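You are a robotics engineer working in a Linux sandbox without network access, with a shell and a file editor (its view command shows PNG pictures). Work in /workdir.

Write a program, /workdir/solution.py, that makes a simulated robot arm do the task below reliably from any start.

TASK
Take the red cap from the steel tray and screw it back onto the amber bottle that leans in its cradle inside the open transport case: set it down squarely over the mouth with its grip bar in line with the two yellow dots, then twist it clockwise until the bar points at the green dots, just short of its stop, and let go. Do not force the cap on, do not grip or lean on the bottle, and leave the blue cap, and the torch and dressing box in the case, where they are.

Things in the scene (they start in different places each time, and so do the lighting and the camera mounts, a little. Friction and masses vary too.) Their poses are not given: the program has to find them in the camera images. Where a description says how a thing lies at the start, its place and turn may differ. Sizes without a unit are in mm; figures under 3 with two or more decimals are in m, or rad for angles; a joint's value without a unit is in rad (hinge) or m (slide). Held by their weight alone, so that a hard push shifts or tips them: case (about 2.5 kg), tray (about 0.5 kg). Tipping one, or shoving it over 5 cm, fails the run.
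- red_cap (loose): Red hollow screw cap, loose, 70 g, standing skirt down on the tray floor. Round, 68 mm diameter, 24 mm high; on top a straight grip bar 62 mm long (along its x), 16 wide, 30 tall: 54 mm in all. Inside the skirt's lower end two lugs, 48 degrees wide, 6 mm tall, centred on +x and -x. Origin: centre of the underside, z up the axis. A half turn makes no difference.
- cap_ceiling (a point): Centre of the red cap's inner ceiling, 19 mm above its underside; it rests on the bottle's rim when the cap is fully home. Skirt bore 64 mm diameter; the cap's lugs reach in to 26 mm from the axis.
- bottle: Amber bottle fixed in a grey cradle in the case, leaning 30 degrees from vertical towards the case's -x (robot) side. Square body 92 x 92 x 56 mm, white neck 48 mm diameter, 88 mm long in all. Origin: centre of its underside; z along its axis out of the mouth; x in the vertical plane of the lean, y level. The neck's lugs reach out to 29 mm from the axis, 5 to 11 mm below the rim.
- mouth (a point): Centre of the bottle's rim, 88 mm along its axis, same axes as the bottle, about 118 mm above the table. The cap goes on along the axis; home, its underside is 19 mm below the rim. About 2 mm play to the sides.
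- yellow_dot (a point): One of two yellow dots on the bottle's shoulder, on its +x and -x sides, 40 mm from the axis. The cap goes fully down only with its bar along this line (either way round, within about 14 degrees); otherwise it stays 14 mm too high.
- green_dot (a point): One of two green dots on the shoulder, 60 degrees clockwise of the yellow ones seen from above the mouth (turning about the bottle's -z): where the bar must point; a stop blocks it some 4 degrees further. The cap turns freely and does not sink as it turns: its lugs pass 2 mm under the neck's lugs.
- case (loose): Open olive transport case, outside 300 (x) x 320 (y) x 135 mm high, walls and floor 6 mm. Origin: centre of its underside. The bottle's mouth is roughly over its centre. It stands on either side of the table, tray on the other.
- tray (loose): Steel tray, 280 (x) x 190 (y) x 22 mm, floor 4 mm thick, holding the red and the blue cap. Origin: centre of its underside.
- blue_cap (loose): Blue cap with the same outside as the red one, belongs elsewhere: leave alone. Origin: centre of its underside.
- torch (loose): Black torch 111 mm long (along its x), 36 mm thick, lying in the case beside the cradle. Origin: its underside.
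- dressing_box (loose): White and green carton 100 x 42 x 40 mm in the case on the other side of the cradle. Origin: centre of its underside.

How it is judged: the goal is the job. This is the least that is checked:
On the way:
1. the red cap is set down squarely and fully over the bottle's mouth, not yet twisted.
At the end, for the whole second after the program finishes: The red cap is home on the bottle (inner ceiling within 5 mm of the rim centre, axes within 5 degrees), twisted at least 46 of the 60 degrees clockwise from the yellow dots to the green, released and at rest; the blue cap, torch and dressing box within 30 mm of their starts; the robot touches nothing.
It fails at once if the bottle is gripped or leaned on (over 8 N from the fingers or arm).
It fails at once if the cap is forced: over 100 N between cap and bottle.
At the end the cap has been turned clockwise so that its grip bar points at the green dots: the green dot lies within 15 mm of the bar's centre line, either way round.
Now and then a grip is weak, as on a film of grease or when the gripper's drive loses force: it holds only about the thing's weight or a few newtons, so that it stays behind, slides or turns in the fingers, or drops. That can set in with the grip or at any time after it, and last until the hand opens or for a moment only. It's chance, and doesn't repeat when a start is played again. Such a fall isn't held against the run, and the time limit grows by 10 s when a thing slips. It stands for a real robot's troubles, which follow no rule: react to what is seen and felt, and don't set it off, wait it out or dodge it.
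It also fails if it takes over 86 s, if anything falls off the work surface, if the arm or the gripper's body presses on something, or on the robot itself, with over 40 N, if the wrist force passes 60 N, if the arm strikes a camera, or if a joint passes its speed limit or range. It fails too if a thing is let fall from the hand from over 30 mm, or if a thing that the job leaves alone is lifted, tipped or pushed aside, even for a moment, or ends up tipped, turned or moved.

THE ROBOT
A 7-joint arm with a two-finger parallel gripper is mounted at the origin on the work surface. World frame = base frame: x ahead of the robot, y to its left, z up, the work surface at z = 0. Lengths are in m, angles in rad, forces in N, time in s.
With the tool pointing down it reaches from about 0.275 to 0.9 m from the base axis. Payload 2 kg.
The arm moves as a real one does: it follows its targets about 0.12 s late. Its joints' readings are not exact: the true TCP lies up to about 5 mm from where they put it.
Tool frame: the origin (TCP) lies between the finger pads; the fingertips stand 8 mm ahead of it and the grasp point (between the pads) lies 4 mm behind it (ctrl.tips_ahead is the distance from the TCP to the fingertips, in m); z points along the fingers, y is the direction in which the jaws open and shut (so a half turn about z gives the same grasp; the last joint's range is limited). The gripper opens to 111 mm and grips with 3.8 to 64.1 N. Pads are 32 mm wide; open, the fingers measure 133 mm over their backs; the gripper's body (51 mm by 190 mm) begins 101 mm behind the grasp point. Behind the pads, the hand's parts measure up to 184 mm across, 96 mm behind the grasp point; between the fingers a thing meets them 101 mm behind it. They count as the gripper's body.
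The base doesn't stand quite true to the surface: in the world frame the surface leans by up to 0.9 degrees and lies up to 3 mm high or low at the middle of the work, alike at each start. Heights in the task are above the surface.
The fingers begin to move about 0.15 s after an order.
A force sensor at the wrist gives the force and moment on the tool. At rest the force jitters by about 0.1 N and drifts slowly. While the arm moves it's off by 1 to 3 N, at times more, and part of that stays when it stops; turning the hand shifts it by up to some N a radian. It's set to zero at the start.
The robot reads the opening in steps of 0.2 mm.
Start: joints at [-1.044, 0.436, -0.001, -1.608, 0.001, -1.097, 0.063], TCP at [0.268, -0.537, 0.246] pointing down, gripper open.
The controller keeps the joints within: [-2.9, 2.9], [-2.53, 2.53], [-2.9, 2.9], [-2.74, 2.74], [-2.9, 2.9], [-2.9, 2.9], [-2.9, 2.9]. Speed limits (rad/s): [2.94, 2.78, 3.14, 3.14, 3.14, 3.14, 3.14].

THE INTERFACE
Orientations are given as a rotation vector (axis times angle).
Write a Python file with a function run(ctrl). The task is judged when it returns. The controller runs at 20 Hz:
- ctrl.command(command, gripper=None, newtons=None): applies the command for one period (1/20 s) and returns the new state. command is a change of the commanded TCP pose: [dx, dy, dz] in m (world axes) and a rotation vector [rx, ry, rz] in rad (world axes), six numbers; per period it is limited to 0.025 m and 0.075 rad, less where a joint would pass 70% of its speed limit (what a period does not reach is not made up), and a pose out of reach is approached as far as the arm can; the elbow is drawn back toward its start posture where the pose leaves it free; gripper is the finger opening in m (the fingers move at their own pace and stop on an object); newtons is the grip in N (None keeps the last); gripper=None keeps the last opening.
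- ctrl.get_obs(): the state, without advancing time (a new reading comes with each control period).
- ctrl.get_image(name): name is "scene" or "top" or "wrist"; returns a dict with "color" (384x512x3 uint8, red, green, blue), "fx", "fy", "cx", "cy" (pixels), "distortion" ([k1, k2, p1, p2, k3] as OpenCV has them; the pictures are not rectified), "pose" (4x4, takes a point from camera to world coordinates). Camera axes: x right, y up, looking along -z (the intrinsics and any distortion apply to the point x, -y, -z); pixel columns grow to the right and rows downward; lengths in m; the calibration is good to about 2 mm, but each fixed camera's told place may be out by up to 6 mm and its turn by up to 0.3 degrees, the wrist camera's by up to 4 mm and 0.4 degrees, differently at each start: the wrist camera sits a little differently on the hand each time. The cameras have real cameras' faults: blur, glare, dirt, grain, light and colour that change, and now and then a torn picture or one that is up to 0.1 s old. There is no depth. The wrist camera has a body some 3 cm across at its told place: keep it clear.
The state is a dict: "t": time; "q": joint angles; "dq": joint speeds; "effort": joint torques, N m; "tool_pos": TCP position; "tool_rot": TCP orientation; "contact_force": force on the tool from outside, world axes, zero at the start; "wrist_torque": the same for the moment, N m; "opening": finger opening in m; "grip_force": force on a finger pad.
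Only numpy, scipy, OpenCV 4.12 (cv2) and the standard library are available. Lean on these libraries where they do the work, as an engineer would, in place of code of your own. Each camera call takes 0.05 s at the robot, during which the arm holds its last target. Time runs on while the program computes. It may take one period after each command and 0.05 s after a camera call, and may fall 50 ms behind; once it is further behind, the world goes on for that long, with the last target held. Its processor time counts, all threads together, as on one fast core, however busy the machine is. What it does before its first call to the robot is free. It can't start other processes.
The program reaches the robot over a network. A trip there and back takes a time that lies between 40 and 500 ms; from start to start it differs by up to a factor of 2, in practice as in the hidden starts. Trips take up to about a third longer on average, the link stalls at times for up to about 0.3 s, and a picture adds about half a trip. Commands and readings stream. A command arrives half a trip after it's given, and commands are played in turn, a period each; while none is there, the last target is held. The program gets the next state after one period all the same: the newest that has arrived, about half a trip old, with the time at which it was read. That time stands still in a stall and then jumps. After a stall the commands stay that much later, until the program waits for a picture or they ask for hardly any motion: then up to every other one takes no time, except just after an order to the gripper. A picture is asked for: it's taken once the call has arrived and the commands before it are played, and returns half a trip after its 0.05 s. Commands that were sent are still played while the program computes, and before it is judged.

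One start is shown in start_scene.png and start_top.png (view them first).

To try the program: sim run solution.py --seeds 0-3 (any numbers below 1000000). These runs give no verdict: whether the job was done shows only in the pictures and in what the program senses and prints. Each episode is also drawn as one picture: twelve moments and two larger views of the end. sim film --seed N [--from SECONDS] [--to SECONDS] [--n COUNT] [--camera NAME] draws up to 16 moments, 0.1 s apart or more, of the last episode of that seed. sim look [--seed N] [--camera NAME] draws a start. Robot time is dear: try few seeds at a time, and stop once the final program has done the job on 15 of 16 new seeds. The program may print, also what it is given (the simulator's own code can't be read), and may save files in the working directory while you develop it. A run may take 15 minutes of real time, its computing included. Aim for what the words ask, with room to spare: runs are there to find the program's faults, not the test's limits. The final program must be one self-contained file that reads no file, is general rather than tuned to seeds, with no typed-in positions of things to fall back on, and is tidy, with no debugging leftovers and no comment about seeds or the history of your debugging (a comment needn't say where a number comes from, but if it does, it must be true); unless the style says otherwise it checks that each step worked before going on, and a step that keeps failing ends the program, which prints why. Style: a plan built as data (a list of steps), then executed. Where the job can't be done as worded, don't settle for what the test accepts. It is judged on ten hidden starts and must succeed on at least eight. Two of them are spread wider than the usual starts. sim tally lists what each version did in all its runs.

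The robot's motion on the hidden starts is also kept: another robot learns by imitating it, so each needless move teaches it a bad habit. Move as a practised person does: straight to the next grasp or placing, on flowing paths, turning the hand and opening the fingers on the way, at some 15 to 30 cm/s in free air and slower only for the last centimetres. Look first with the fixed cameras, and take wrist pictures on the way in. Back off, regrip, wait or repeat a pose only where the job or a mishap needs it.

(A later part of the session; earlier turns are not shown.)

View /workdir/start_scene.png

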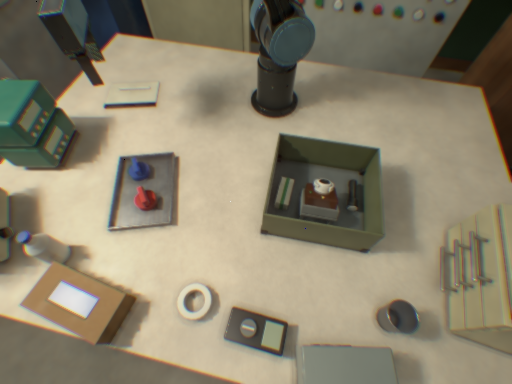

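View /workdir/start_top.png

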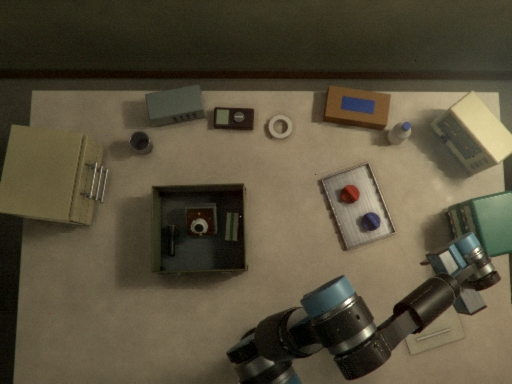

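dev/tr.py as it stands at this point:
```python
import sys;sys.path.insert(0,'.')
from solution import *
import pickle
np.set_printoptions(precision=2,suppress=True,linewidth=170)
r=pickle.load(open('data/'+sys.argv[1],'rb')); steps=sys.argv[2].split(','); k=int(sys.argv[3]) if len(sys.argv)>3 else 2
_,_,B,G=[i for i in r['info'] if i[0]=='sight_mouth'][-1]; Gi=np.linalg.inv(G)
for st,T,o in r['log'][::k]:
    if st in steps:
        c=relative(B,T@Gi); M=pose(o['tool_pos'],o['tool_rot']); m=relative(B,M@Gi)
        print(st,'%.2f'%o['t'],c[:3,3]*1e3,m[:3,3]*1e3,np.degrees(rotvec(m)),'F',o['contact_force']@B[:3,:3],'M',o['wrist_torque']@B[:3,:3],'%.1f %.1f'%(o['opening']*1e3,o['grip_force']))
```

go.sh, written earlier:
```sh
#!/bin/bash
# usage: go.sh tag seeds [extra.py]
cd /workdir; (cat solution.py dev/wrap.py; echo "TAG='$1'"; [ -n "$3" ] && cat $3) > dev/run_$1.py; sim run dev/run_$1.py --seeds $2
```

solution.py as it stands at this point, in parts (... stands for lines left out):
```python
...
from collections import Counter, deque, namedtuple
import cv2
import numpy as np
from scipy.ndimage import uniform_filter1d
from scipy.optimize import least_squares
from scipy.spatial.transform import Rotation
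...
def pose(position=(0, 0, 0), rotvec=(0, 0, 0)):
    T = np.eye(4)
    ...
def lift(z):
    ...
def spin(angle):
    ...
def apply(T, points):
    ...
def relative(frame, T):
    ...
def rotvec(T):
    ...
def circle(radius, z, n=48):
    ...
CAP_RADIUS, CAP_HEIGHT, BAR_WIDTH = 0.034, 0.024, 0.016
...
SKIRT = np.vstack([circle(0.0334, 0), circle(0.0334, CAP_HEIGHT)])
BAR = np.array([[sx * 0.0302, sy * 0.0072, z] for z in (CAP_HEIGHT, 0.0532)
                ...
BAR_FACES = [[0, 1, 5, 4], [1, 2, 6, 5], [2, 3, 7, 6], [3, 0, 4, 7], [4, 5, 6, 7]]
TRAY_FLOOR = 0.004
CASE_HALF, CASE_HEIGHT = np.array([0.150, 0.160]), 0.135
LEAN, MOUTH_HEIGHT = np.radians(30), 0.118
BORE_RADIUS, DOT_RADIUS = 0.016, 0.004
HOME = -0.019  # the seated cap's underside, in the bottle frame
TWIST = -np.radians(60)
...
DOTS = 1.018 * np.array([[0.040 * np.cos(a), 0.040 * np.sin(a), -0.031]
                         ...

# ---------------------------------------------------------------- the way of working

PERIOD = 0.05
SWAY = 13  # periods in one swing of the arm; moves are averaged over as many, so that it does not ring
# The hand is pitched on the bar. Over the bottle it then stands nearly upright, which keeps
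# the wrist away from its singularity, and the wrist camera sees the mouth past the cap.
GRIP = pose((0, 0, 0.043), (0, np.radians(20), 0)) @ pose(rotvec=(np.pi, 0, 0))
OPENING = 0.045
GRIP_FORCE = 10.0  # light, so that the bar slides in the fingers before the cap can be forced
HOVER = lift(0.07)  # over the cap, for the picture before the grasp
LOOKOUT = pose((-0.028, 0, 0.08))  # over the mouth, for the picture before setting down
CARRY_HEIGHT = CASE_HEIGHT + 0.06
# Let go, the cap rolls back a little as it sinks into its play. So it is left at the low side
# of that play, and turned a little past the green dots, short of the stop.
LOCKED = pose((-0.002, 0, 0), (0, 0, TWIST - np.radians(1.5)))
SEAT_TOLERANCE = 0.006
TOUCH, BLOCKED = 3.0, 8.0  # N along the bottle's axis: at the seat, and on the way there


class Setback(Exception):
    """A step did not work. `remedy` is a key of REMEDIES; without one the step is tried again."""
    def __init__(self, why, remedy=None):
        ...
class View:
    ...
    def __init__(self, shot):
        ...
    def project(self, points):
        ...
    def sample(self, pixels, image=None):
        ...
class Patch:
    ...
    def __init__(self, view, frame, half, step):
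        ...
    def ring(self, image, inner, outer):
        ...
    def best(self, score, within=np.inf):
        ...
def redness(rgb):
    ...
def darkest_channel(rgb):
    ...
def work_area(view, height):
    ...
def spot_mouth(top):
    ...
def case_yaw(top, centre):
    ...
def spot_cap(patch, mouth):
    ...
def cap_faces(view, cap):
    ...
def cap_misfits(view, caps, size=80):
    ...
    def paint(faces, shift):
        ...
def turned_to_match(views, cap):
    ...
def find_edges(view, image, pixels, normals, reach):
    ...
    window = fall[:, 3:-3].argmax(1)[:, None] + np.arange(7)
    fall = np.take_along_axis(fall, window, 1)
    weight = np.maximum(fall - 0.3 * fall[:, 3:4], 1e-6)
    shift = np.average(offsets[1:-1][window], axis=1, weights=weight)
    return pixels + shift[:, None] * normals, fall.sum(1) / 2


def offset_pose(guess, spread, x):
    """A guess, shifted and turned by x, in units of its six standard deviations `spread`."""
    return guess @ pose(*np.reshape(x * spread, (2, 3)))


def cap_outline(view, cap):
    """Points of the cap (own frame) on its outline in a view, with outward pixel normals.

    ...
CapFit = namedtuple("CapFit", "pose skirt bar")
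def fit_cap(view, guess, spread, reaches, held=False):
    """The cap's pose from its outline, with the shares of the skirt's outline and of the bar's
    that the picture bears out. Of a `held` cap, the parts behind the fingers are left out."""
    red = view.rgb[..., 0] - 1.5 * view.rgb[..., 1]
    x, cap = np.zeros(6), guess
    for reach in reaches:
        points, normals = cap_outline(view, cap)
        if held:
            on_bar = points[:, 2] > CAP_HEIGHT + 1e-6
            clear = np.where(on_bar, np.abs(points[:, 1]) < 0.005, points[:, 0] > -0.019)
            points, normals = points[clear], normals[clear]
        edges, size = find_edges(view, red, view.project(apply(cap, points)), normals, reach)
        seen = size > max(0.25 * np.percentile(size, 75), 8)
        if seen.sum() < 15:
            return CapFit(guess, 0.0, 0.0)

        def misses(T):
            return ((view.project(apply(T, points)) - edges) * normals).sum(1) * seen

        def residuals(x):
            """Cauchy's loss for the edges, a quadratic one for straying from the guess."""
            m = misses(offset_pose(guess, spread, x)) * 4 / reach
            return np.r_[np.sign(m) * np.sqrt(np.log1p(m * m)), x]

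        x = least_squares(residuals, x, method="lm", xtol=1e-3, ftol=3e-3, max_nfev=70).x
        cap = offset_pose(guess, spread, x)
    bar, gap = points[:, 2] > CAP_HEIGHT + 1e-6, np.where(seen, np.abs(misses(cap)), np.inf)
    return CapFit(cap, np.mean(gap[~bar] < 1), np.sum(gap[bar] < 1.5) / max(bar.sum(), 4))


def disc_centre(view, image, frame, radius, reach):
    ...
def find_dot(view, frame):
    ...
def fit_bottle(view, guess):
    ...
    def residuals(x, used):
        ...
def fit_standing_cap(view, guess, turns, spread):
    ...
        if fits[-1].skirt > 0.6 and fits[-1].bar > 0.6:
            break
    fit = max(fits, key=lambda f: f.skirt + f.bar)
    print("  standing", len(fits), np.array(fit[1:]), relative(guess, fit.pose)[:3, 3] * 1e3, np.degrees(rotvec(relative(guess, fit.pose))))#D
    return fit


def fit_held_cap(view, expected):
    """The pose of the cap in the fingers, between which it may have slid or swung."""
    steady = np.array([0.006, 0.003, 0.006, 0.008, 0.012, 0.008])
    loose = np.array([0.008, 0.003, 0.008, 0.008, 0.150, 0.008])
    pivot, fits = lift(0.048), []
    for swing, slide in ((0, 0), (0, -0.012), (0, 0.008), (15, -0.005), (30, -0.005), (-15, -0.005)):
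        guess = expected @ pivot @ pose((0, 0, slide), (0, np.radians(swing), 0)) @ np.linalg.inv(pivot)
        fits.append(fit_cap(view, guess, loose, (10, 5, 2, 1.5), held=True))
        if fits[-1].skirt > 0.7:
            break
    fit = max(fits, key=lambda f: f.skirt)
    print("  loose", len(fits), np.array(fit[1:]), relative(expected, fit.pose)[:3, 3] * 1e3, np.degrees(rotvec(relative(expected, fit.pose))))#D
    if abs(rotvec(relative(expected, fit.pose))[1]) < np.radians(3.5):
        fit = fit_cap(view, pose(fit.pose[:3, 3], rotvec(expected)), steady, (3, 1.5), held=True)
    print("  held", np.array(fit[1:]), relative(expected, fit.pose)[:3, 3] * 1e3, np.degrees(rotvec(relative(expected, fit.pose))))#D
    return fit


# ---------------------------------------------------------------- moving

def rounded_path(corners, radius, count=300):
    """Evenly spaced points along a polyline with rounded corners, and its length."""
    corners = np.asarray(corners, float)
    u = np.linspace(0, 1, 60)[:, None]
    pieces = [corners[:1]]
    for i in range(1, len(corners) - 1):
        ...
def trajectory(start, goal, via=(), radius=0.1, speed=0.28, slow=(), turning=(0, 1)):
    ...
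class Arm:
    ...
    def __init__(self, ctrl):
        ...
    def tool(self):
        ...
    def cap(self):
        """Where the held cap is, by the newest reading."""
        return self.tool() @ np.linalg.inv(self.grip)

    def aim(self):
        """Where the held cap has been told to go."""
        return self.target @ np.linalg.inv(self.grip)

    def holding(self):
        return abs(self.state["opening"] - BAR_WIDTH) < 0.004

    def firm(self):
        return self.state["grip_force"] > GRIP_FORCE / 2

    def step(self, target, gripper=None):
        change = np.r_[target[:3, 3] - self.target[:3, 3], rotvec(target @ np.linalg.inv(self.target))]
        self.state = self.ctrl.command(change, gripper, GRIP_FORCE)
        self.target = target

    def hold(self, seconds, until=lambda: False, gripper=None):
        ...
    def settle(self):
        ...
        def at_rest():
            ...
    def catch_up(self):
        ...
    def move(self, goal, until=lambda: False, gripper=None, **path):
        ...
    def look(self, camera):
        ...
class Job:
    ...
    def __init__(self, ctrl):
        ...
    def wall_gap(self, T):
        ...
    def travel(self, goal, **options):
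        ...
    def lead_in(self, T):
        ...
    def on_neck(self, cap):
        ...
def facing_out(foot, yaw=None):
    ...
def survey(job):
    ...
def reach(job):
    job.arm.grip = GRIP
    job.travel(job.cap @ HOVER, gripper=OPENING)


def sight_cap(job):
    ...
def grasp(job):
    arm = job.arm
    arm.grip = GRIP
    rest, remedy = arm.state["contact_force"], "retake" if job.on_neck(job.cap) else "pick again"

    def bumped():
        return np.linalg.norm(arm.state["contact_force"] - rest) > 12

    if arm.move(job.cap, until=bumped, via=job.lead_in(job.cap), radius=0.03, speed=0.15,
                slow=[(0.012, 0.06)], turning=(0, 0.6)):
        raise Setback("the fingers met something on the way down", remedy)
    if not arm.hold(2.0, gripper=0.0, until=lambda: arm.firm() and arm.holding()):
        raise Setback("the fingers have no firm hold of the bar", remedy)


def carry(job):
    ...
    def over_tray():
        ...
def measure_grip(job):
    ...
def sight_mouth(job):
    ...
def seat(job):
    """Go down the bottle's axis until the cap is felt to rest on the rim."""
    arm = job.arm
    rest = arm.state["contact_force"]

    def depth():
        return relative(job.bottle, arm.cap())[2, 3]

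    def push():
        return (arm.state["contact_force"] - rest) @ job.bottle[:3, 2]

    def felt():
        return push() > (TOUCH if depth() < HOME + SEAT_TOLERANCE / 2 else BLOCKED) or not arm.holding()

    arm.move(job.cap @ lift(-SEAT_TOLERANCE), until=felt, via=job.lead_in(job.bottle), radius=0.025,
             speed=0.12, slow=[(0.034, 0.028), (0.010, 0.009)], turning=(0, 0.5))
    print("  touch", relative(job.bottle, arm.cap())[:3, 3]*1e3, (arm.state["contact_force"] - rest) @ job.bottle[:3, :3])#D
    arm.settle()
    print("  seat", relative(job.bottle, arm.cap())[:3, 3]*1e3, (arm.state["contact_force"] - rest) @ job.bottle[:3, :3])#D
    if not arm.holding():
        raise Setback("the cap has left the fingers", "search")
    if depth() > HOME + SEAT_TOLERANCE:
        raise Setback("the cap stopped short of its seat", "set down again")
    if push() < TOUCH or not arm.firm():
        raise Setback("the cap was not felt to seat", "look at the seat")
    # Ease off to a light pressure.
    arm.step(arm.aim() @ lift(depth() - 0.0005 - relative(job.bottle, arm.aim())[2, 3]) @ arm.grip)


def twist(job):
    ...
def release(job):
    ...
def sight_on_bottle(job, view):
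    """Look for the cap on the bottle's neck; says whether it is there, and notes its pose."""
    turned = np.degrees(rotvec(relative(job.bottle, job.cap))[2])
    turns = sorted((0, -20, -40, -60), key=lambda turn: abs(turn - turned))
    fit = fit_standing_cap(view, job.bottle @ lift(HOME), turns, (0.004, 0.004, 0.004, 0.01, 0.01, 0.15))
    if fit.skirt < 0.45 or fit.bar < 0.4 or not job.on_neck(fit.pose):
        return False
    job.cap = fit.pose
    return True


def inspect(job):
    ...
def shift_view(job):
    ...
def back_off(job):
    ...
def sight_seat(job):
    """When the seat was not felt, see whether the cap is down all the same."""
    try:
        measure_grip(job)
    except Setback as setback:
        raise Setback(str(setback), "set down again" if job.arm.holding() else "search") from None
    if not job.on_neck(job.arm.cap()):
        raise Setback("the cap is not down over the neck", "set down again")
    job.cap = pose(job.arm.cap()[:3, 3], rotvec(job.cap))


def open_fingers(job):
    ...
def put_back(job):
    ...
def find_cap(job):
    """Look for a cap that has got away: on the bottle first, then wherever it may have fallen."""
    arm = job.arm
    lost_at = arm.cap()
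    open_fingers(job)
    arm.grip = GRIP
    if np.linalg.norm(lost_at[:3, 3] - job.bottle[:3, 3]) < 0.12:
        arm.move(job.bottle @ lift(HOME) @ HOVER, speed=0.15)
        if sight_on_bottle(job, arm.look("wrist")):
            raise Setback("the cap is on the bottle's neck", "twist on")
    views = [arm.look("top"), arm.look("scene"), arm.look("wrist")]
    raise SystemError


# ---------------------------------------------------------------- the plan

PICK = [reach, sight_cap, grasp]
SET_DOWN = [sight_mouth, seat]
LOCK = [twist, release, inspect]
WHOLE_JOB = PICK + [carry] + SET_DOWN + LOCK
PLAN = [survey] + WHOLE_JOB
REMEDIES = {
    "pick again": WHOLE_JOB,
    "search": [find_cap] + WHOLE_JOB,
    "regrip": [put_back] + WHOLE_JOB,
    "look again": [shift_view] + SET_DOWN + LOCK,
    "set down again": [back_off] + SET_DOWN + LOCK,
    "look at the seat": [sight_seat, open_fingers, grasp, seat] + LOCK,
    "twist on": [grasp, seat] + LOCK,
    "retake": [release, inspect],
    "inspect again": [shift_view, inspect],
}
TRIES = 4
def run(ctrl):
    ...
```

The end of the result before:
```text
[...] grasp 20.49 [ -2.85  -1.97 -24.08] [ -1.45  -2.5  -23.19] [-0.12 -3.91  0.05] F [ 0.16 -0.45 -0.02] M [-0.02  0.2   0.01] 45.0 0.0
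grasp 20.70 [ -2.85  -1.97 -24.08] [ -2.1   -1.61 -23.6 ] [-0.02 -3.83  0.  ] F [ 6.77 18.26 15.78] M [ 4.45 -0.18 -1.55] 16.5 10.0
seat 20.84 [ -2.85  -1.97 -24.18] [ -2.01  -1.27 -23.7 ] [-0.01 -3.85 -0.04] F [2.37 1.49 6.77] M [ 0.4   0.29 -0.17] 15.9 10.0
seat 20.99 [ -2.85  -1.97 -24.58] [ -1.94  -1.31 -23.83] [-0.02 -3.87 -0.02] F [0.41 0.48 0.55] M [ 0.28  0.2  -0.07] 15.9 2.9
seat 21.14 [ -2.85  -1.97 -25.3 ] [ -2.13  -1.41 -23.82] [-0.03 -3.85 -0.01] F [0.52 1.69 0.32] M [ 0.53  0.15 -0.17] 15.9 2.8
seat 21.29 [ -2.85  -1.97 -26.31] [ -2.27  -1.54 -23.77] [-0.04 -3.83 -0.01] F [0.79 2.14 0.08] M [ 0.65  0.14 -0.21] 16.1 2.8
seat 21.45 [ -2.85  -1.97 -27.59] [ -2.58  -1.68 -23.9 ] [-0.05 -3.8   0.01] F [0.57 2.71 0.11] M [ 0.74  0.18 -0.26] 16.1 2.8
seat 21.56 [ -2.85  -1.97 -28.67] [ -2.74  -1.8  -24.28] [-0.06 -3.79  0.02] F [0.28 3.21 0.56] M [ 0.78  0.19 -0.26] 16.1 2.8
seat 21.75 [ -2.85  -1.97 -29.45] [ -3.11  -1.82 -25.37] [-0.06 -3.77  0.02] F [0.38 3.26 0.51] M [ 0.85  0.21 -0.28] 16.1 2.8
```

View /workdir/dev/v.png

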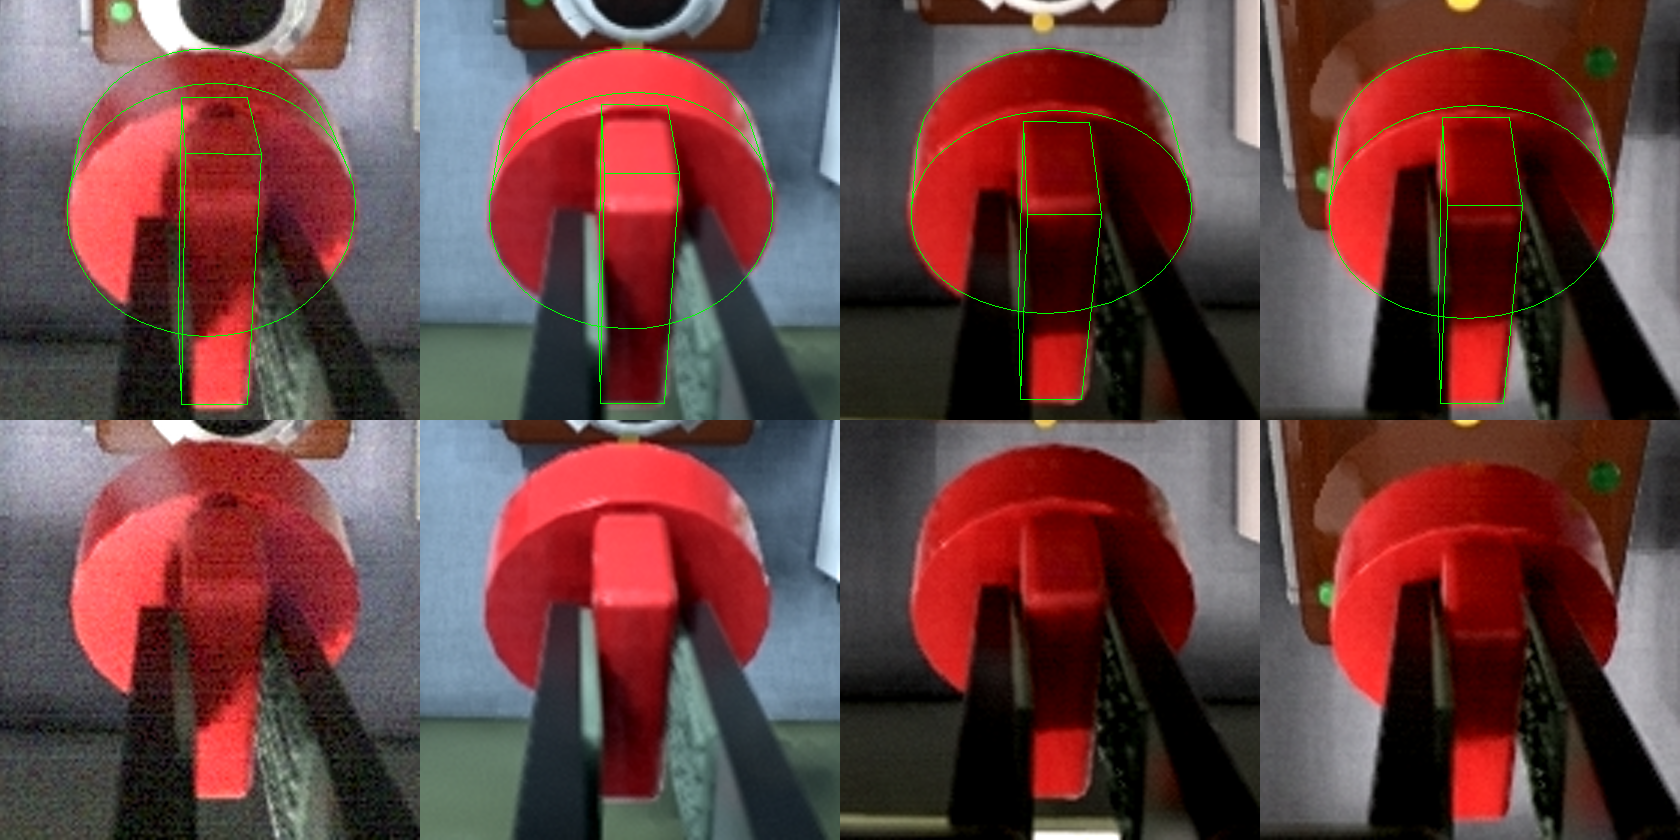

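```bash
cd /workdir; python3 dev/tr.py d_134_819.pkl seat,find_cap 2 | sed -n 52,82p | cut -c1-170; sim film --seed 5 --from 18 --to 25 --n 12 --camera wrist
```

```text
seat 22.15 [ -2.85  -1.97 -30.08] [ -2.94  -4.54 -26.8 ] [-0.24 -3.75  0.09] F [ 0.67  0.9  19.33] M [ 0.23  1.39 -0.08] 22.3 9.8
seat 22.23 [ -2.85  -1.97 -30.08] [ -3.01  -4.77 -26.86] [-0.25 -3.73  0.09] F [ 0.54  0.82 21.73] M [ 0.27  1.56 -0.09] 22.7 11.3
seat 22.34 [ -2.85  -1.97 -30.08] [ -3.13  -5.06 -26.94] [-0.27 -3.72  0.09] F [ 0.23  0.87 25.21] M [ 0.3   1.77 -0.11] 23.3 13.0
seat 22.45 [ -2.85  -1.97 -30.08] [ -3.21  -5.26 -26.96] [-0.28 -3.71  0.08] F [ 0.66  1.19 26.93] M [ 0.32  1.88 -0.11] 23.7 13.9
find_cap 22.55 [ -2.85  -1.97 -30.08] [ -3.23  -5.36 -26.97] [-0.29 -3.71  0.08] F [ 0.5   1.01 27.15] M [ 0.32  1.9  -0.11] 23.7 14.0
find_cap 22.64 [ -2.85  -1.97 -30.08] [ -3.25  -5.39 -26.96] [-0.29 -3.7   0.08] F [ 0.4   0.89 26.98] M [ 0.32  1.89 -0.1 ] 23.9 13.8
find_cap 22.74 [ -2.85  -1.97 -30.08] [ -3.26  -5.43 -26.96] [-0.29 -3.7   0.07] F [ 0.52  1.06 26.81] M [ 0.32  1.87 -0.11] 23.9 13.8
find_cap 22.84 [ -2.85  -1.97 -30.08] [ -3.26  -5.46 -26.97] [-0.3  -3.7   0.07] F [ 0.65  1.13 26.72] M [ 0.32  1.86 -0.11] 23.9 13.7
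find_cap 22.95 [ -2.85  -1.97 -30.08] [ -3.28  -5.51 -26.96] [-0.3  -3.7   0.07] F [ 0.64  1.18 26.59] M [ 0.31  1.86 -0.1 ] 24.1 13.6
find_cap 23.05 [ -2.85  -1.97 -30.08] [ -3.3   -5.55 -26.96] [-0.3  -3.7   0.07] F [ 0.57  1.02 26.61] M [ 0.32  1.86 -0.11] 24.1 13.6
find_cap 23.15 [ -2.85  -1.97 -30.08] [ -3.31  -5.63 -26.95] [-0.31 -3.7   0.07] F [ 0.58  0.86 26.12] M [ 0.32  1.82 -0.08] 25.1 13.0
find_cap 23.23 [ -2.85  -1.97 -30.08] [ -3.3   -5.64 -26.95] [-0.31 -3.7   0.07] F [ 0.5   0.89 26.37] M [ 0.32  1.84 -0.08] 25.1 13.1
find_cap 23.34 [ -2.85  -1.97 -30.08] [ -3.3   -5.64 -26.96] [-0.31 -3.7   0.07] F [ 0.5   1.09 26.37] M [ 0.33  1.84 -0.08] 25.1 13.1
find_cap 23.45 [ -2.85  -1.97 -30.08] [ -3.31  -5.64 -26.96] [-0.31 -3.7   0.07] F [ 0.53  1.01 26.17] M [ 0.33  1.84 -0.08] 25.1 13.1
find_cap 23.54 [ -2.85  -1.97 -30.08] [ -3.3   -5.64 -26.96] [-0.31 -3.7   0.07] F [ 0.45  0.91 26.12] M [ 0.33  1.85 -0.09] 25.1 13.1
find_cap 23.65 [ -2.85  -1.97 -30.08] [ -3.3   -5.7  -26.93] [-0.32 -3.7   0.07] F [ 0.37  0.42 25.23] M [ 0.24  1.79 -0.06] 25.1 12.6
find_cap 23.72 [ -2.85  -1.97 -30.08] [ -3.31  -5.71 -26.93] [-0.32 -3.7   0.07] F [ 0.38  0.39 24.97] M [ 0.23  1.8  -0.05] 25.3 12.5
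find_cap 23.85 [ -2.85  -1.97 -30.08] [ -3.3   -5.69 -26.93] [-0.32 -3.7   0.07] F [ 0.42  0.33 24.64] M [ 0.22  1.78 -0.06] 25.3 12.4
find_cap 23.93 [ -2.85  -1.97 -30.08] [ -3.31  -5.69 -26.93] [-0.32 -3.7   0.07] F [ 0.39  0.49 24.68] M [ 0.22  1.77 -0.06] 25.3 12.3
find_cap 24.03 [ -2.85  -1.97 -30.08] [ -3.3   -5.71 -26.95] [-0.32 -3.7   0.08] F [ 0.24  0.85 25.84] M [ 0.29  1.81 -0.07] 25.1 13.0
find_cap 24.15 [ -2.85  -1.97 -30.08] [ -3.31  -5.71 -26.95] [-0.32 -3.7   0.08] F [ 0.38  0.72 26.36] M [ 0.33  1.84 -0.08] 25.1 13.1
find_cap 24.24 [ -2.85  -1.97 -30.08] [ -3.31  -5.71 -26.96] [-0.32 -3.7   0.08] F [ 0.67  0.64 26.25] M [ 0.32  1.83 -0.08] 25.1 13.1
find_cap 24.32 [ -2.85  -1.97 -30.08] [ -3.31  -5.71 -26.95] [-0.32 -3.7   0.08] F [ 0.66  0.99 26.08] M [ 0.32  1.82 -0.08] 25.1 13.0
find_cap 24.44 [ -2.85  -1.97 -30.08] [ -3.31  -5.71 -26.95] [-0.32 -3.7   0.09] F [ 0.48  0.7  25.93] M [ 0.32  1.81 -0.08] 25.1 13.0
find_cap 24.55 [ -2.85  -1.97 -30.08] [ -3.31  -5.72 -26.95] [-0.32 -3.7   0.09] F [ 0.69  0.8  25.95] M [ 0.32  1.8  -0.08] 25.1 12.9
find_cap 24.65 [ -2.85  -1.97 -30.08] [ -3.31  -5.71 -26.95] [-0.32 -3.7   0.09] F [ 0.61  0.81 25.81] M [ 0.31  1.79 -0.08] 25.1 12.9
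find_cap 24.73 [ -2.85  -1.97 -30.08] [ -3.31  -5.72 -26.94] [-0.32 -3.7   0.09] F [ 0.56  0.39 25.68] M [ 0.31  1.8  -0.08] 25.1 12.8
find_cap 24.84 [ -2.85  -1.97 -30.08] [ -3.32  -5.71 -26.94] [-0.32 -3.7   0.09] F [ 0.64  0.63 25.62] M [ 0.3   1.78 -0.08] 25.1 12.8
find_cap 24.95 [ -2.85  -1.97 -30.08] [ -3.31  -5.71 -26.94] [-0.32 -3.7   0.1 ] F [ 0.68  0.84 25.62] M [ 0.3   1.77 -0.08] 25.1 12.7
find_cap 25.06 [ -2.85  -1.97 -30.08] [ -3.32  -5.71 -26.94] [-0.32 -3.69  0.1 ] F [ 0.41  0.85 25.2 ] M [ 0.3   1.75 -0.08] 25.3 12.7
find_cap 25.13 [ -2.85  -1.97 -30.08] [ -3.31  -5.72 -26.94] [-0.32 -3.7   0.1 ] F [ 0.47  0.69 25.47] M [ 0.29  1.76 -0.08] 25.3 12.6
picture: /workdir/pics/part_0_5.png
```

```bash
cd /workdir; sim film --seed 4 --from 16.0 --to 17.1 --n 12 --camera wrist; python3 dev/tr.py d_230_784.pkl twist,release 2 | sed -n 1,30p | cut -c1-170
```

```text
picture: /workdir/pics/part_1_4.png
twist 14.31 [  0.    -0.   -20.21] [  1.13  -0.47 -19.71] [-0.04 -0.05 -0.01] F [ 1.67 -0.09 16.99] M [-0.19  1.22 -0.02] 15.9 10.0
twist 14.40 [ -0.01  -0.   -20.21] [  1.14  -0.47 -19.7 ] [-0.04 -0.05 -0.01] F [ 1.67 -0.31 16.76] M [-0.2   1.24 -0.02] 15.9 10.0
twist 14.52 [ -0.04  -0.   -20.21] [  1.13  -0.48 -19.71] [-0.04 -0.05 -0.01] F [ 1.63 -0.37 17.31] M [-0.21  1.27 -0.  ] 15.9 10.0
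twist 14.62 [ -0.11  -0.   -20.21] [  1.13  -0.48 -19.71] [-0.04 -0.05 -0.01] F [ 1.64 -0.43 17.25] M [-0.22  1.28 -0.  ] 15.9 10.0
twist 14.72 [ -0.21  -0.   -20.21] [  1.14  -0.48 -19.69] [-0.04 -0.06 -0.01] F [ 1.44 -0.43 13.51] M [-0.23  1.01  0.01] 15.9 10.0
twist 14.82 [ -0.33  -0.   -20.21] [  1.14  -0.48 -19.65] [-0.03 -0.08 -0.01] F [ 0.82 -1.03  5.18] M [-0.31  0.51  0.09] 15.9 10.0
twist 14.93 [ -0.48  -0.   -20.21] [  1.11  -0.36 -19.65] [-0.02 -0.09 -0.22] F [ 0.9  -1.43  5.11] M [-0.4   0.52  0.14] 15.9 10.0
twist 15.03 [ -0.66  -0.   -20.21] [  0.66   0.2  -19.7 ] [-0.02 -0.05 -0.93] F [ 2.11 -2.45 10.88] M [-0.57  0.71  0.19] 15.9 10.0
twist 15.12 [ -0.84  -0.   -20.21] [  0.25   0.65 -19.71] [-0.01 -0.02 -2.26] F [ 1.22 -1.43 10.96] M [-0.46  0.8   0.18] 15.9 10.0
twist 15.22 [ -1.02  -0.   -20.21] [  0.27   1.17 -19.71] [ 0.02 -0.04 -4.84] F [ 1.85 -1.37 11.54] M [-0.36  0.72  0.17] 15.9 10.0
twist 15.32 [ -1.2   -0.   -20.21] [  0.5    1.53 -19.71] [ 0.06 -0.08 -8.42] F [ 2.54 -1.22 12.  ] M [-0.23  0.72  0.17] 15.9 10.0
twist 15.43 [ -1.38  -0.   -20.21] [  0.56   1.46 -19.72] [  0.05  -0.1  -13.36] F [ 2.1  -0.13 12.93] M [0.04 0.84 0.1 ] 15.9 10.0
twist 15.53 [ -1.55  -0.   -20.21] [  0.19   0.81 -19.74] [  0.01  -0.08 -19.49] F [ 1.45 -0.74 12.73] M [0.26 0.89 0.12] 15.9 10.0
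twist 15.61 [ -1.69  -0.   -20.21] [  0.15   0.44 -19.72] [  0.    -0.09 -25.05] F [ 0.86 -0.33 11.5 ] M [0.26 0.89 0.15] 15.9 10.0
twist 15.72 [ -1.81  -0.   -20.21] [ -0.26   0.05 -19.69] [ -0.02  -0.07 -32.36] F [ 0.38 -1.38 12.  ] M [0.29 0.95 0.21] 15.9 10.0
twist 15.78 [ -1.91  -0.   -20.21] [ -0.33   0.01 -19.71] [ -0.02  -0.07 -36.31] F [ 0.77 -1.11 12.39] M [0.39 0.89 0.2 ] 15.9 10.0
twist 15.92 [ -1.97  -0.   -20.21] [ -0.38  -0.1  -19.64] [ -0.01  -0.09 -45.57] F [ 0.27 -0.86 10.81] M [0.41 0.81 0.22] 15.9 10.0
twist 15.97 [ -2.     0.   -20.21] [ -0.62  -0.28 -19.61] [ -0.02  -0.08 -48.89] F [-0.54 -0.37 10.37] M [0.45 0.82 0.22] 15.9 10.0
twist 16.12 [ -2.    -0.   -20.21] [ -1.04  -0.45 -19.58] [ -0.04  -0.05 -55.36] F [-0.48 -0.22 10.82] M [0.56 0.77 0.25] 15.9 10.0
twist 16.22 [ -2.    -0.   -20.21] [ -1.01  -0.44 -19.57] [ -0.04  -0.06 -57.96] F [-0.58 -0.45 11.28] M [0.55 0.76 0.26] 15.9 10.0
twist 16.30 [ -2.    -0.   -20.21] [ -1.02  -0.45 -19.58] [ -0.04  -0.06 -59.57] F [-0.26 -0.96 11.22] M [0.54 0.67 0.27] 15.9 10.0
release 16.43 [ -2.    -0.   -20.21] [ -0.81  -0.39 -19.61] [ -0.02  -0.09 -60.8 ] F [ 0.24 -1.29 13.54] M [0.54 0.66 0.33] 16.1 10.0
release 16.49 [ -2.    -0.   -20.21] [ -0.72  -0.35 -19.6 ] [ -0.02  -0.1  -61.15] F [ 0.62 -1.43 13.65] M [0.54 0.63 0.34] 16.1 10.0
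release 16.62 [ -2.    -0.   -20.21] [ -0.62  -0.28 -19.6 ] [ -0.01  -0.1  -61.46] F [ 0.62 -2.23 13.47] M [0.31 0.61 0.37] 16.1 10.0
release 16.71 [ -2.    -0.   -20.21] [ -0.61  -0.27 -19.6 ] [ -0.02  -0.1  -61.5 ] F [ 0.81 -2.08 14.54] M [0.33 0.64 0.38] 16.1 10.0
release 16.78 [ -2.    -0.   -20.21] [ -0.59  -0.27 -19.59] [ -0.02  -0.1  -61.5 ] F [ 0.82 -2.26 14.44] M [0.31 0.64 0.39] 16.1 10.0
release 16.92 [ -2.    -0.   -20.21] [ -0.6   -0.26 -19.6 ] [ -0.02  -0.1  -61.5 ] F [ 0.77 -2.3  14.25] M [0.31 0.63 0.39] 16.1 10.0
release 17.00 [ -2.    -0.   -20.21] [ -0.39  -0.38 -20.  ] [ -0.03  -0.17 -61.59] F [-0.24  0.2  -0.07] M [-0.31  0.37  0.17] 29.9 0.0
release 17.12 [ -2.    -0.   -20.02] [ -1.42  -0.28 -20.25] [ -0.07  -0.07 -61.53] F [-0.4   0.07  0.36] M [-0.28  0.37  0.16] 43.6 0.0
release 17.22 [ -2.    -0.02 -17.83] [ -1.7   -0.36 -20.29] [ -0.08  -0.05 -61.51] F [-0.05  0.16  0.17] M [-0.29  0.36  0.16] 44.8 0.0
```

View /workdir/pics/part_1_4.png

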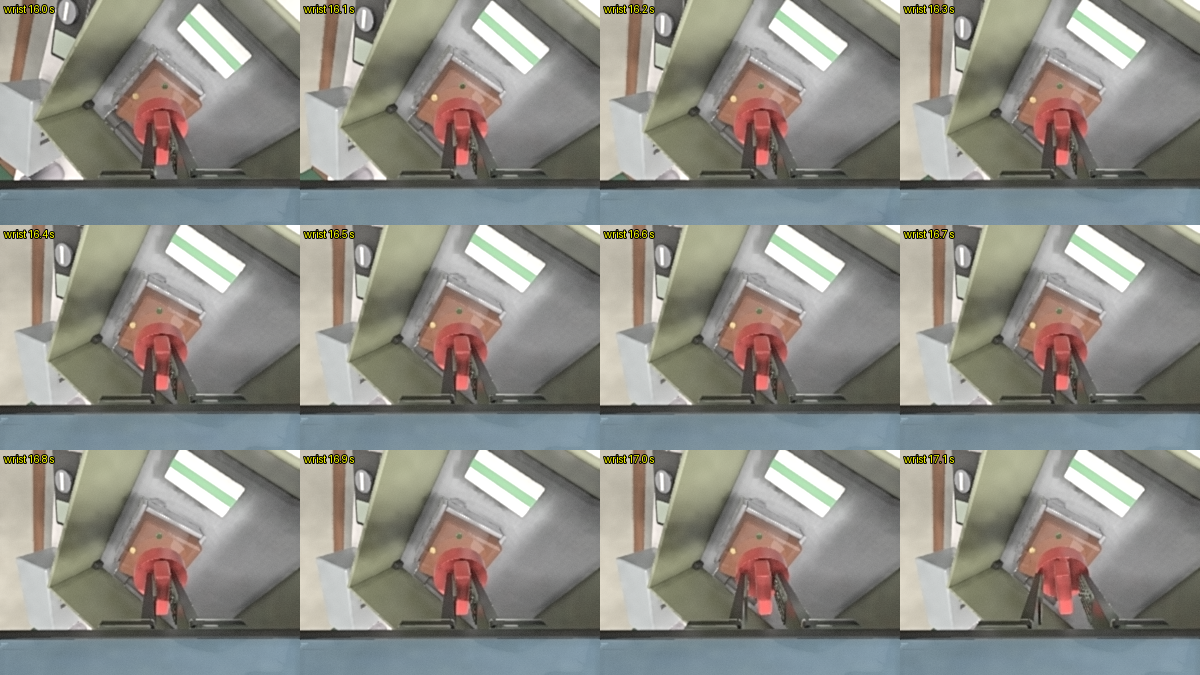

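```bash
cd /workdir; cat > dev/ed.py <<'E'
s=open('/workdir/solution.py').read()
def rep(a,b):
    global s
    assert s.count(a)==1,(s.count(a),a)
    s=s.replace(a,b)
def span(a,b,new):
    global s
    i=s.index(a);j=s.index(b,i) if b else len(s)
    s=s[:i]+new+s[j:]
def save(): open('/workdir/solution.py','w').write(s)
E
python3 - <<'E'
exec(open('dev/ed.py').read())
rep("GRIP = pose((0, 0, 0.043)","GRIP = pose((0, 0, 0.045)")
rep("OPENING = 0.045\n","OPENING, OPENING_FORCE = 0.045, 40.0\n")
rep("pose((-0.002, 0, 0), (0, 0, TWIST","pose((-0.003, 0.0015, 0), (0, 0, TWIST")
rep("self.ctrl.command(change, gripper, GRIP_FORCE)","self.ctrl.command(change, gripper, newtons)")
rep("        self.state = self.ctrl.command(","        newtons = None if gripper is None else OPENING_FORCE if gripper > 0 else GRIP_FORCE\n        self.state = self.ctrl.command(")
rep('''def offset_pose(guess, spread, x):
    """A guess, shifted and turned by x, in units of its six standard deviations `spread`."""
    return guess @ pose(*np.reshape(x * spread, (2, 3)))''','''def offset_pose(guess, spread, x, pivot=0.0):
    """A guess, shifted and turned by x (in units of the six standard deviations `spread`)
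    about a point on its z axis."""
    return guess @ lift(pivot) @ pose(*np.reshape(x * spread, (2, 3))) @ lift(-pivot)''')
rep("    x, cap = np.zeros(6), guess\n","    x, cap, pivot = np.zeros(6), guess, PIVOT if held else 0.0\n")
rep("m = misses(offset_pose(guess, spread, x))","m = misses(offset_pose(guess, spread, x, pivot))")
rep("cap = offset_pose(guess, spread, x)","cap = offset_pose(guess, spread, x, pivot)")
rep("OPENING, OPENING_FORCE","PIVOT = 0.046  # the pads' height on the cap, about which it swings in a weak grip\nOPENING, OPENING_FORCE")
span("def fit_held_cap","# ---------------------------------------------------------------- moving",'''def fit_held_cap(view, expected):
    """The pose of the cap in the fingers, between which it may have slid or swung.

    The outline tells little of a swing as such; it shows as a shift of the skirt along the bar.
    """
    steady = np.array([0.006, 0.003, 0.006, 0.008, 0.008, 0.008])
    swinging = np.array([0.001, 0.003, 0.008, 0.008, 0.200, 0.008])
    fit = fit_cap(view, expected, steady, (10, 5, 2, 1.5), held=True)
    print("  held", np.array(fit[1:]), relative(expected, fit.pose)[:3, 3] * 1e3, np.degrees(rotvec(relative(expected, fit.pose))))#D
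    if fit.skirt > 0.6 and abs(relative(expected, fit.pose)[0, 3]) < 0.005:
        return fit
    fits = []
    for swing, slide in ((0, 0), (0, -0.012), (0, 0.008), (15, -0.005), (30, -0.005), (-15, -0.005)):
        guess = offset_pose(expected, 1.0, np.array([0, 0, slide, 0, np.radians(swing), 0]), PIVOT)
        fits.append(fit_cap(view, guess, swinging, (10, 5, 2, 1.5), held=True))
    fit = max(fits, key=lambda f: f.skirt + f.bar / 4)
    print("  swung", np.array(fit[1:]), relative(expected, fit.pose)[:3, 3] * 1e3, np.degrees(rotvec(relative(expected, fit.pose))))#D
    return fit


''')
rep("points[:, 0] > -0.019)","points[:, 0] > -0.022)")
rep('''    def holding(self):''','''    def regrasp(self):
        """Forget how the cap sat in the fingers, but not where the middle of the jaws was seen."""
        self.grip = pose((0, self.grip[1, 3], 0)) @ GRIP

    def holding(self):''')
rep("    job.arm.grip = GRIP\n    job.travel","    job.arm.regrasp()\n    job.travel")
rep("    arm.grip = GRIP\n    rest, remedy","    rest, remedy")
rep("    arm.grip = GRIP\n    arm.move(job.cap @ HOVER","    arm.regrasp()\n    arm.move(job.cap @ HOVER")
rep("    arm.grip = GRIP\n    if np.linalg.norm(lost_at","    arm.regrasp()\n    if np.linalg.norm(lost_at")
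rep("job.cap @ lift(-SEAT_TOLERANCE), until=felt","job.cap @ lift(-0.005), until=felt")
rep("slow=[(0.034, 0.028), (0.010, 0.009)]","slow=[(0.033, 0.028), (0.009, 0.008)]")
span("    if push() < TOUCH or not arm.firm():","def twist",'''    seated = push() > TOUCH and arm.firm()
    arm.step(job.bottle @ lift(depth()) @ arm.grip)  # eases off the pressure
    if not seated:
        raise Setback("the cap was not felt to seat", "look at the seat")


''')
rep('''    job.cap = pose(job.arm.cap()[:3, 3], rotvec(job.cap))

''','''

def renew_grip(job):
    """With the cap safe on the neck, open and close the fingers if their grip is weak."""
    arm = job.arm
    if not arm.firm():
        open_fingers(job)
        if not arm.hold(2.0, gripper=0.0, until=lambda: arm.firm() and arm.holding()):
            raise Setback("the fingers have no firm hold of the bar")

''')
rep("[sight_seat, open_fingers, grasp, seat] + LOCK","[sight_seat, renew_grip] + LOCK")
rep('"twist on": [grasp, seat] + LOCK','"twist on": [grasp] + LOCK')
rep("    job.cap = fit.pose\n    return True","    seen = relative(job.bottle, fit.pose)\n    job.cap = job.bottle @ pose((*seen[:2, 3], HOME), (0, 0, rotvec(seen)[2]))\n    return True")
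save()
E
sed -i 's/raise SystemError/raise SystemError/' solution.py; dev/go.sh e 8-13 dev/x_drop.py 2>&1 | grep -v "File\|^        \|Traceback"
```

```text
seed 8: ran (28.99 s, 0.35 s of it while the program computed)
  peaks (forces smoothed over 0.04 s; joint_speed as a share of its limit): {'wrist_N': 6.16, 'joint_speed': 0.18}
  printed:
      mouth [0.6  0.18 0.12] 0.08953745
      cap [ 0.51 -0.3   0.  ] 0.5817399
      standing 1 [1. 1.] [-1.93 -2.06 -0.21] [ 0.05 -0.01 -2.63]
    carry: the grip is weak
      standing 1 [0.98 1.  ] [-2.02 -2.99 -0.09] [ 0.06 -0.03 -1.74]
    carry: the grip is weak
      standing 1 [0.98 1.  ] [-2.26 -2.95  0.04] [ 0.05 -0.03 -1.65]
    INJECT drop 59 [ 0.51 -0.23  0.17]
    carry: the cap has left the fingers
    SystemError
    
    survey@0.6 reach@2.0 sight_cap@4.4 grasp@5.4 carry@7.5 put_back@8.7 reach@10.8 sight_cap@11.8 grasp@12.7 carry@14.7 put_back@15.4 reach@17.3 sight_cap@18.3 grasp@19.1 carry@21.1 find_cap@24.5 end@27.5 e_328_16.pkl
seed 9: ran (15.3 s, 0.32 s of it while the program computed)
  peaks (forces smoothed over 0.04 s; joint_speed as a share of its limit): {'wrist_N': 5.65, 'joint_speed': 0.27}
  printed:
      mouth [ 0.53 -0.28  0.12] 0.043838814
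      cap [0.46 0.24 0.  ] 0.36128166
      standing 1 [1. 1.] [-2.15  0.14 -3.45] [ 0.02  0.06 -0.24]
    INJECT drop 34 [0.46 0.02 0.19]
    carry: the cap has left the fingers
    SystemError
    
    survey@0.3 reach@1.4 sight_cap@5.5 grasp@6.2 carry@8.1 find_cap@11.8 end@13.9 e_160_994.pkl
seed 10: ran (19.97 s, 0.54 s of it while the program computed)
  peaks (forces smoothed over 0.04 s; joint_speed as a share of its limit): {'wrist_N': 4.68, 'joint_speed': 0.27}
  printed:
      mouth [0.56 0.22 0.12] 0.05365056
      cap [ 0.47 -0.26  0.  ] 0.45688438
      standing 1 [0.78 1.  ] [-2.43 -0.03 -2.23] [ 0.03  0.03 -4.34]
      held [0.93 1.  ] [1.17 2.69 0.65] [-0.34 -0.14  0.03]
      dots [np.float64(3.4)] [0.08 0.08 0.13 0.07]
      bottle [-2.42  5.27 -2.29] [ 0.1  -0.43 -0.1 ]
    INJECT drop 71 [0.5  0.22 0.17]
      touch [-3.92 -0.68 41.02] [ 0.47 -0.44  0.29]
      seat [ 0.99 -0.05  3.61] [ 0.35 -0.04  0.27]
    seat: the cap has left the fingers
      standing 4 [0.4  0.18] [ 8.34  7.51 -1.89] [  0.02   0.12 -66.99]
    SystemError
    
    survey@0.5 reach@2.1 sight_cap@4.3 grasp@5.2 carry@7.3 sight_mouth@10.2 seat@11.2 find_cap@13.4 end@18.5 e_797_0.pkl
seed 11: ran (17.78 s, 0.47 s of it while the program computed)
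  peaks (forces smoothed over 0.04 s; joint_speed as a share of its limit): {'wrist_N': 6.65, 'joint_speed': 0.25}
  printed:
      mouth [0.5  0.24 0.12] 0.02222545
      cap [ 0.57 -0.16  0.  ] 0.28082427
      standing 1 [0.97 1.  ] [-1.8  -0.52 -0.76] [ 0.05  0.02 -5.01]
    INJECT drop 48 [0.46 0.23 0.17]
    sight_mouth: the cap has left the fingers
      standing 4 [0.39 0.  ] [ 7.84 -1.41  5.34] [ -0.08   0.04 -40.57]
    SystemError
    
    survey@0.5 reach@2.0 sight_cap@4.8 grasp@5.6 carry@7.6 sight_mouth@10.5 find_cap@11.3 end@16.3 e_812_998.pkl
seed 12: ran (20.68 s, 0.52 s of it while the program computed)
  peaks (forces smoothed over 0.04 s; joint_speed as a share of its limit): {'wrist_N': 3.62, 'joint_speed': 0.31}
  printed:
      mouth [ 0.56 -0.15  0.12] 0.1037125
      cap [0.62 0.29 0.  ] 0.47222164
      standing 1 [1. 1.] [-0.77 -0.19 -0.94] [0.07 0.   1.54]
      held [0.91 0.86] [-1.23  0.51 -1.76] [0.01 0.15 0.03]
      dots [np.float64(1.6)] [0.06 0.09 0.1  0.35]
      bottle [-2.47 -1.69  3.99] [-0.87 -0.57 -0.58]
    INJECT drop 69 [ 0.51 -0.15  0.16]
      touch [-1.74  0.   27.55] [ 0.62 -0.03  1.48]
      seat [ 0.52 -0.87 -0.15] [ 0.15 -0.18  0.83]
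    seat: the cap has left the fingers
      standing 4 [0.29 0.57] [10.95 -2.25  7.21] [ -0.36  -0.25 -42.24]
    SystemError
    
    survey@0.3 reach@1.8 sight_cap@6.1 grasp@7.0 carry@8.9 sight_mouth@11.7 seat@12.6 find_cap@14.6 end@19.2 e_095_20.pkl
seed 13: ran (18.95 s, 0.3 s of it while the program computed)
  peaks (forces smoothed over 0.04 s; joint_speed as a share of its limit): {'wrist_N': 5.5, 'joint_speed': 0.2}
  printed:
      mouth [ 0.59 -0.2   0.12] 0.08011636
      cap [0.55 0.26 0.  ] 0.40761214
      standing 1 [1. 1.] [-3.48  0.54 -2.46] [-0.06 -0.02 -6.24]
    INJECT drop 29 [0.54 0.08 0.19]
    carry: the cap has left the fingers
      standing 4 [0.35 0.73] [ -3.32   3.93 -12.72] [ -0.1   -0.17 -78.49]
    SystemError
    
    survey@0.4 reach@1.7 sight_cap@5.8 grasp@6.6 carry@8.7 find_cap@12.5 end@17.5 e_549_21.pkl
seed 8 drawn, picture: /workdir/pics/film_38_8.png
seed 9 drawn, picture: /workdir/pics/film_38_9.png
seed 10 drawn, picture: /workdir/pics/film_38_10.png
seed 11 drawn, picture: /workdir/pics/film_38_11.png
seed 12 drawn, picture: /workdir/pics/film_38_12.png
seed 13 drawn, picture: /workdir/pics/film_38_13.png
6 run
```

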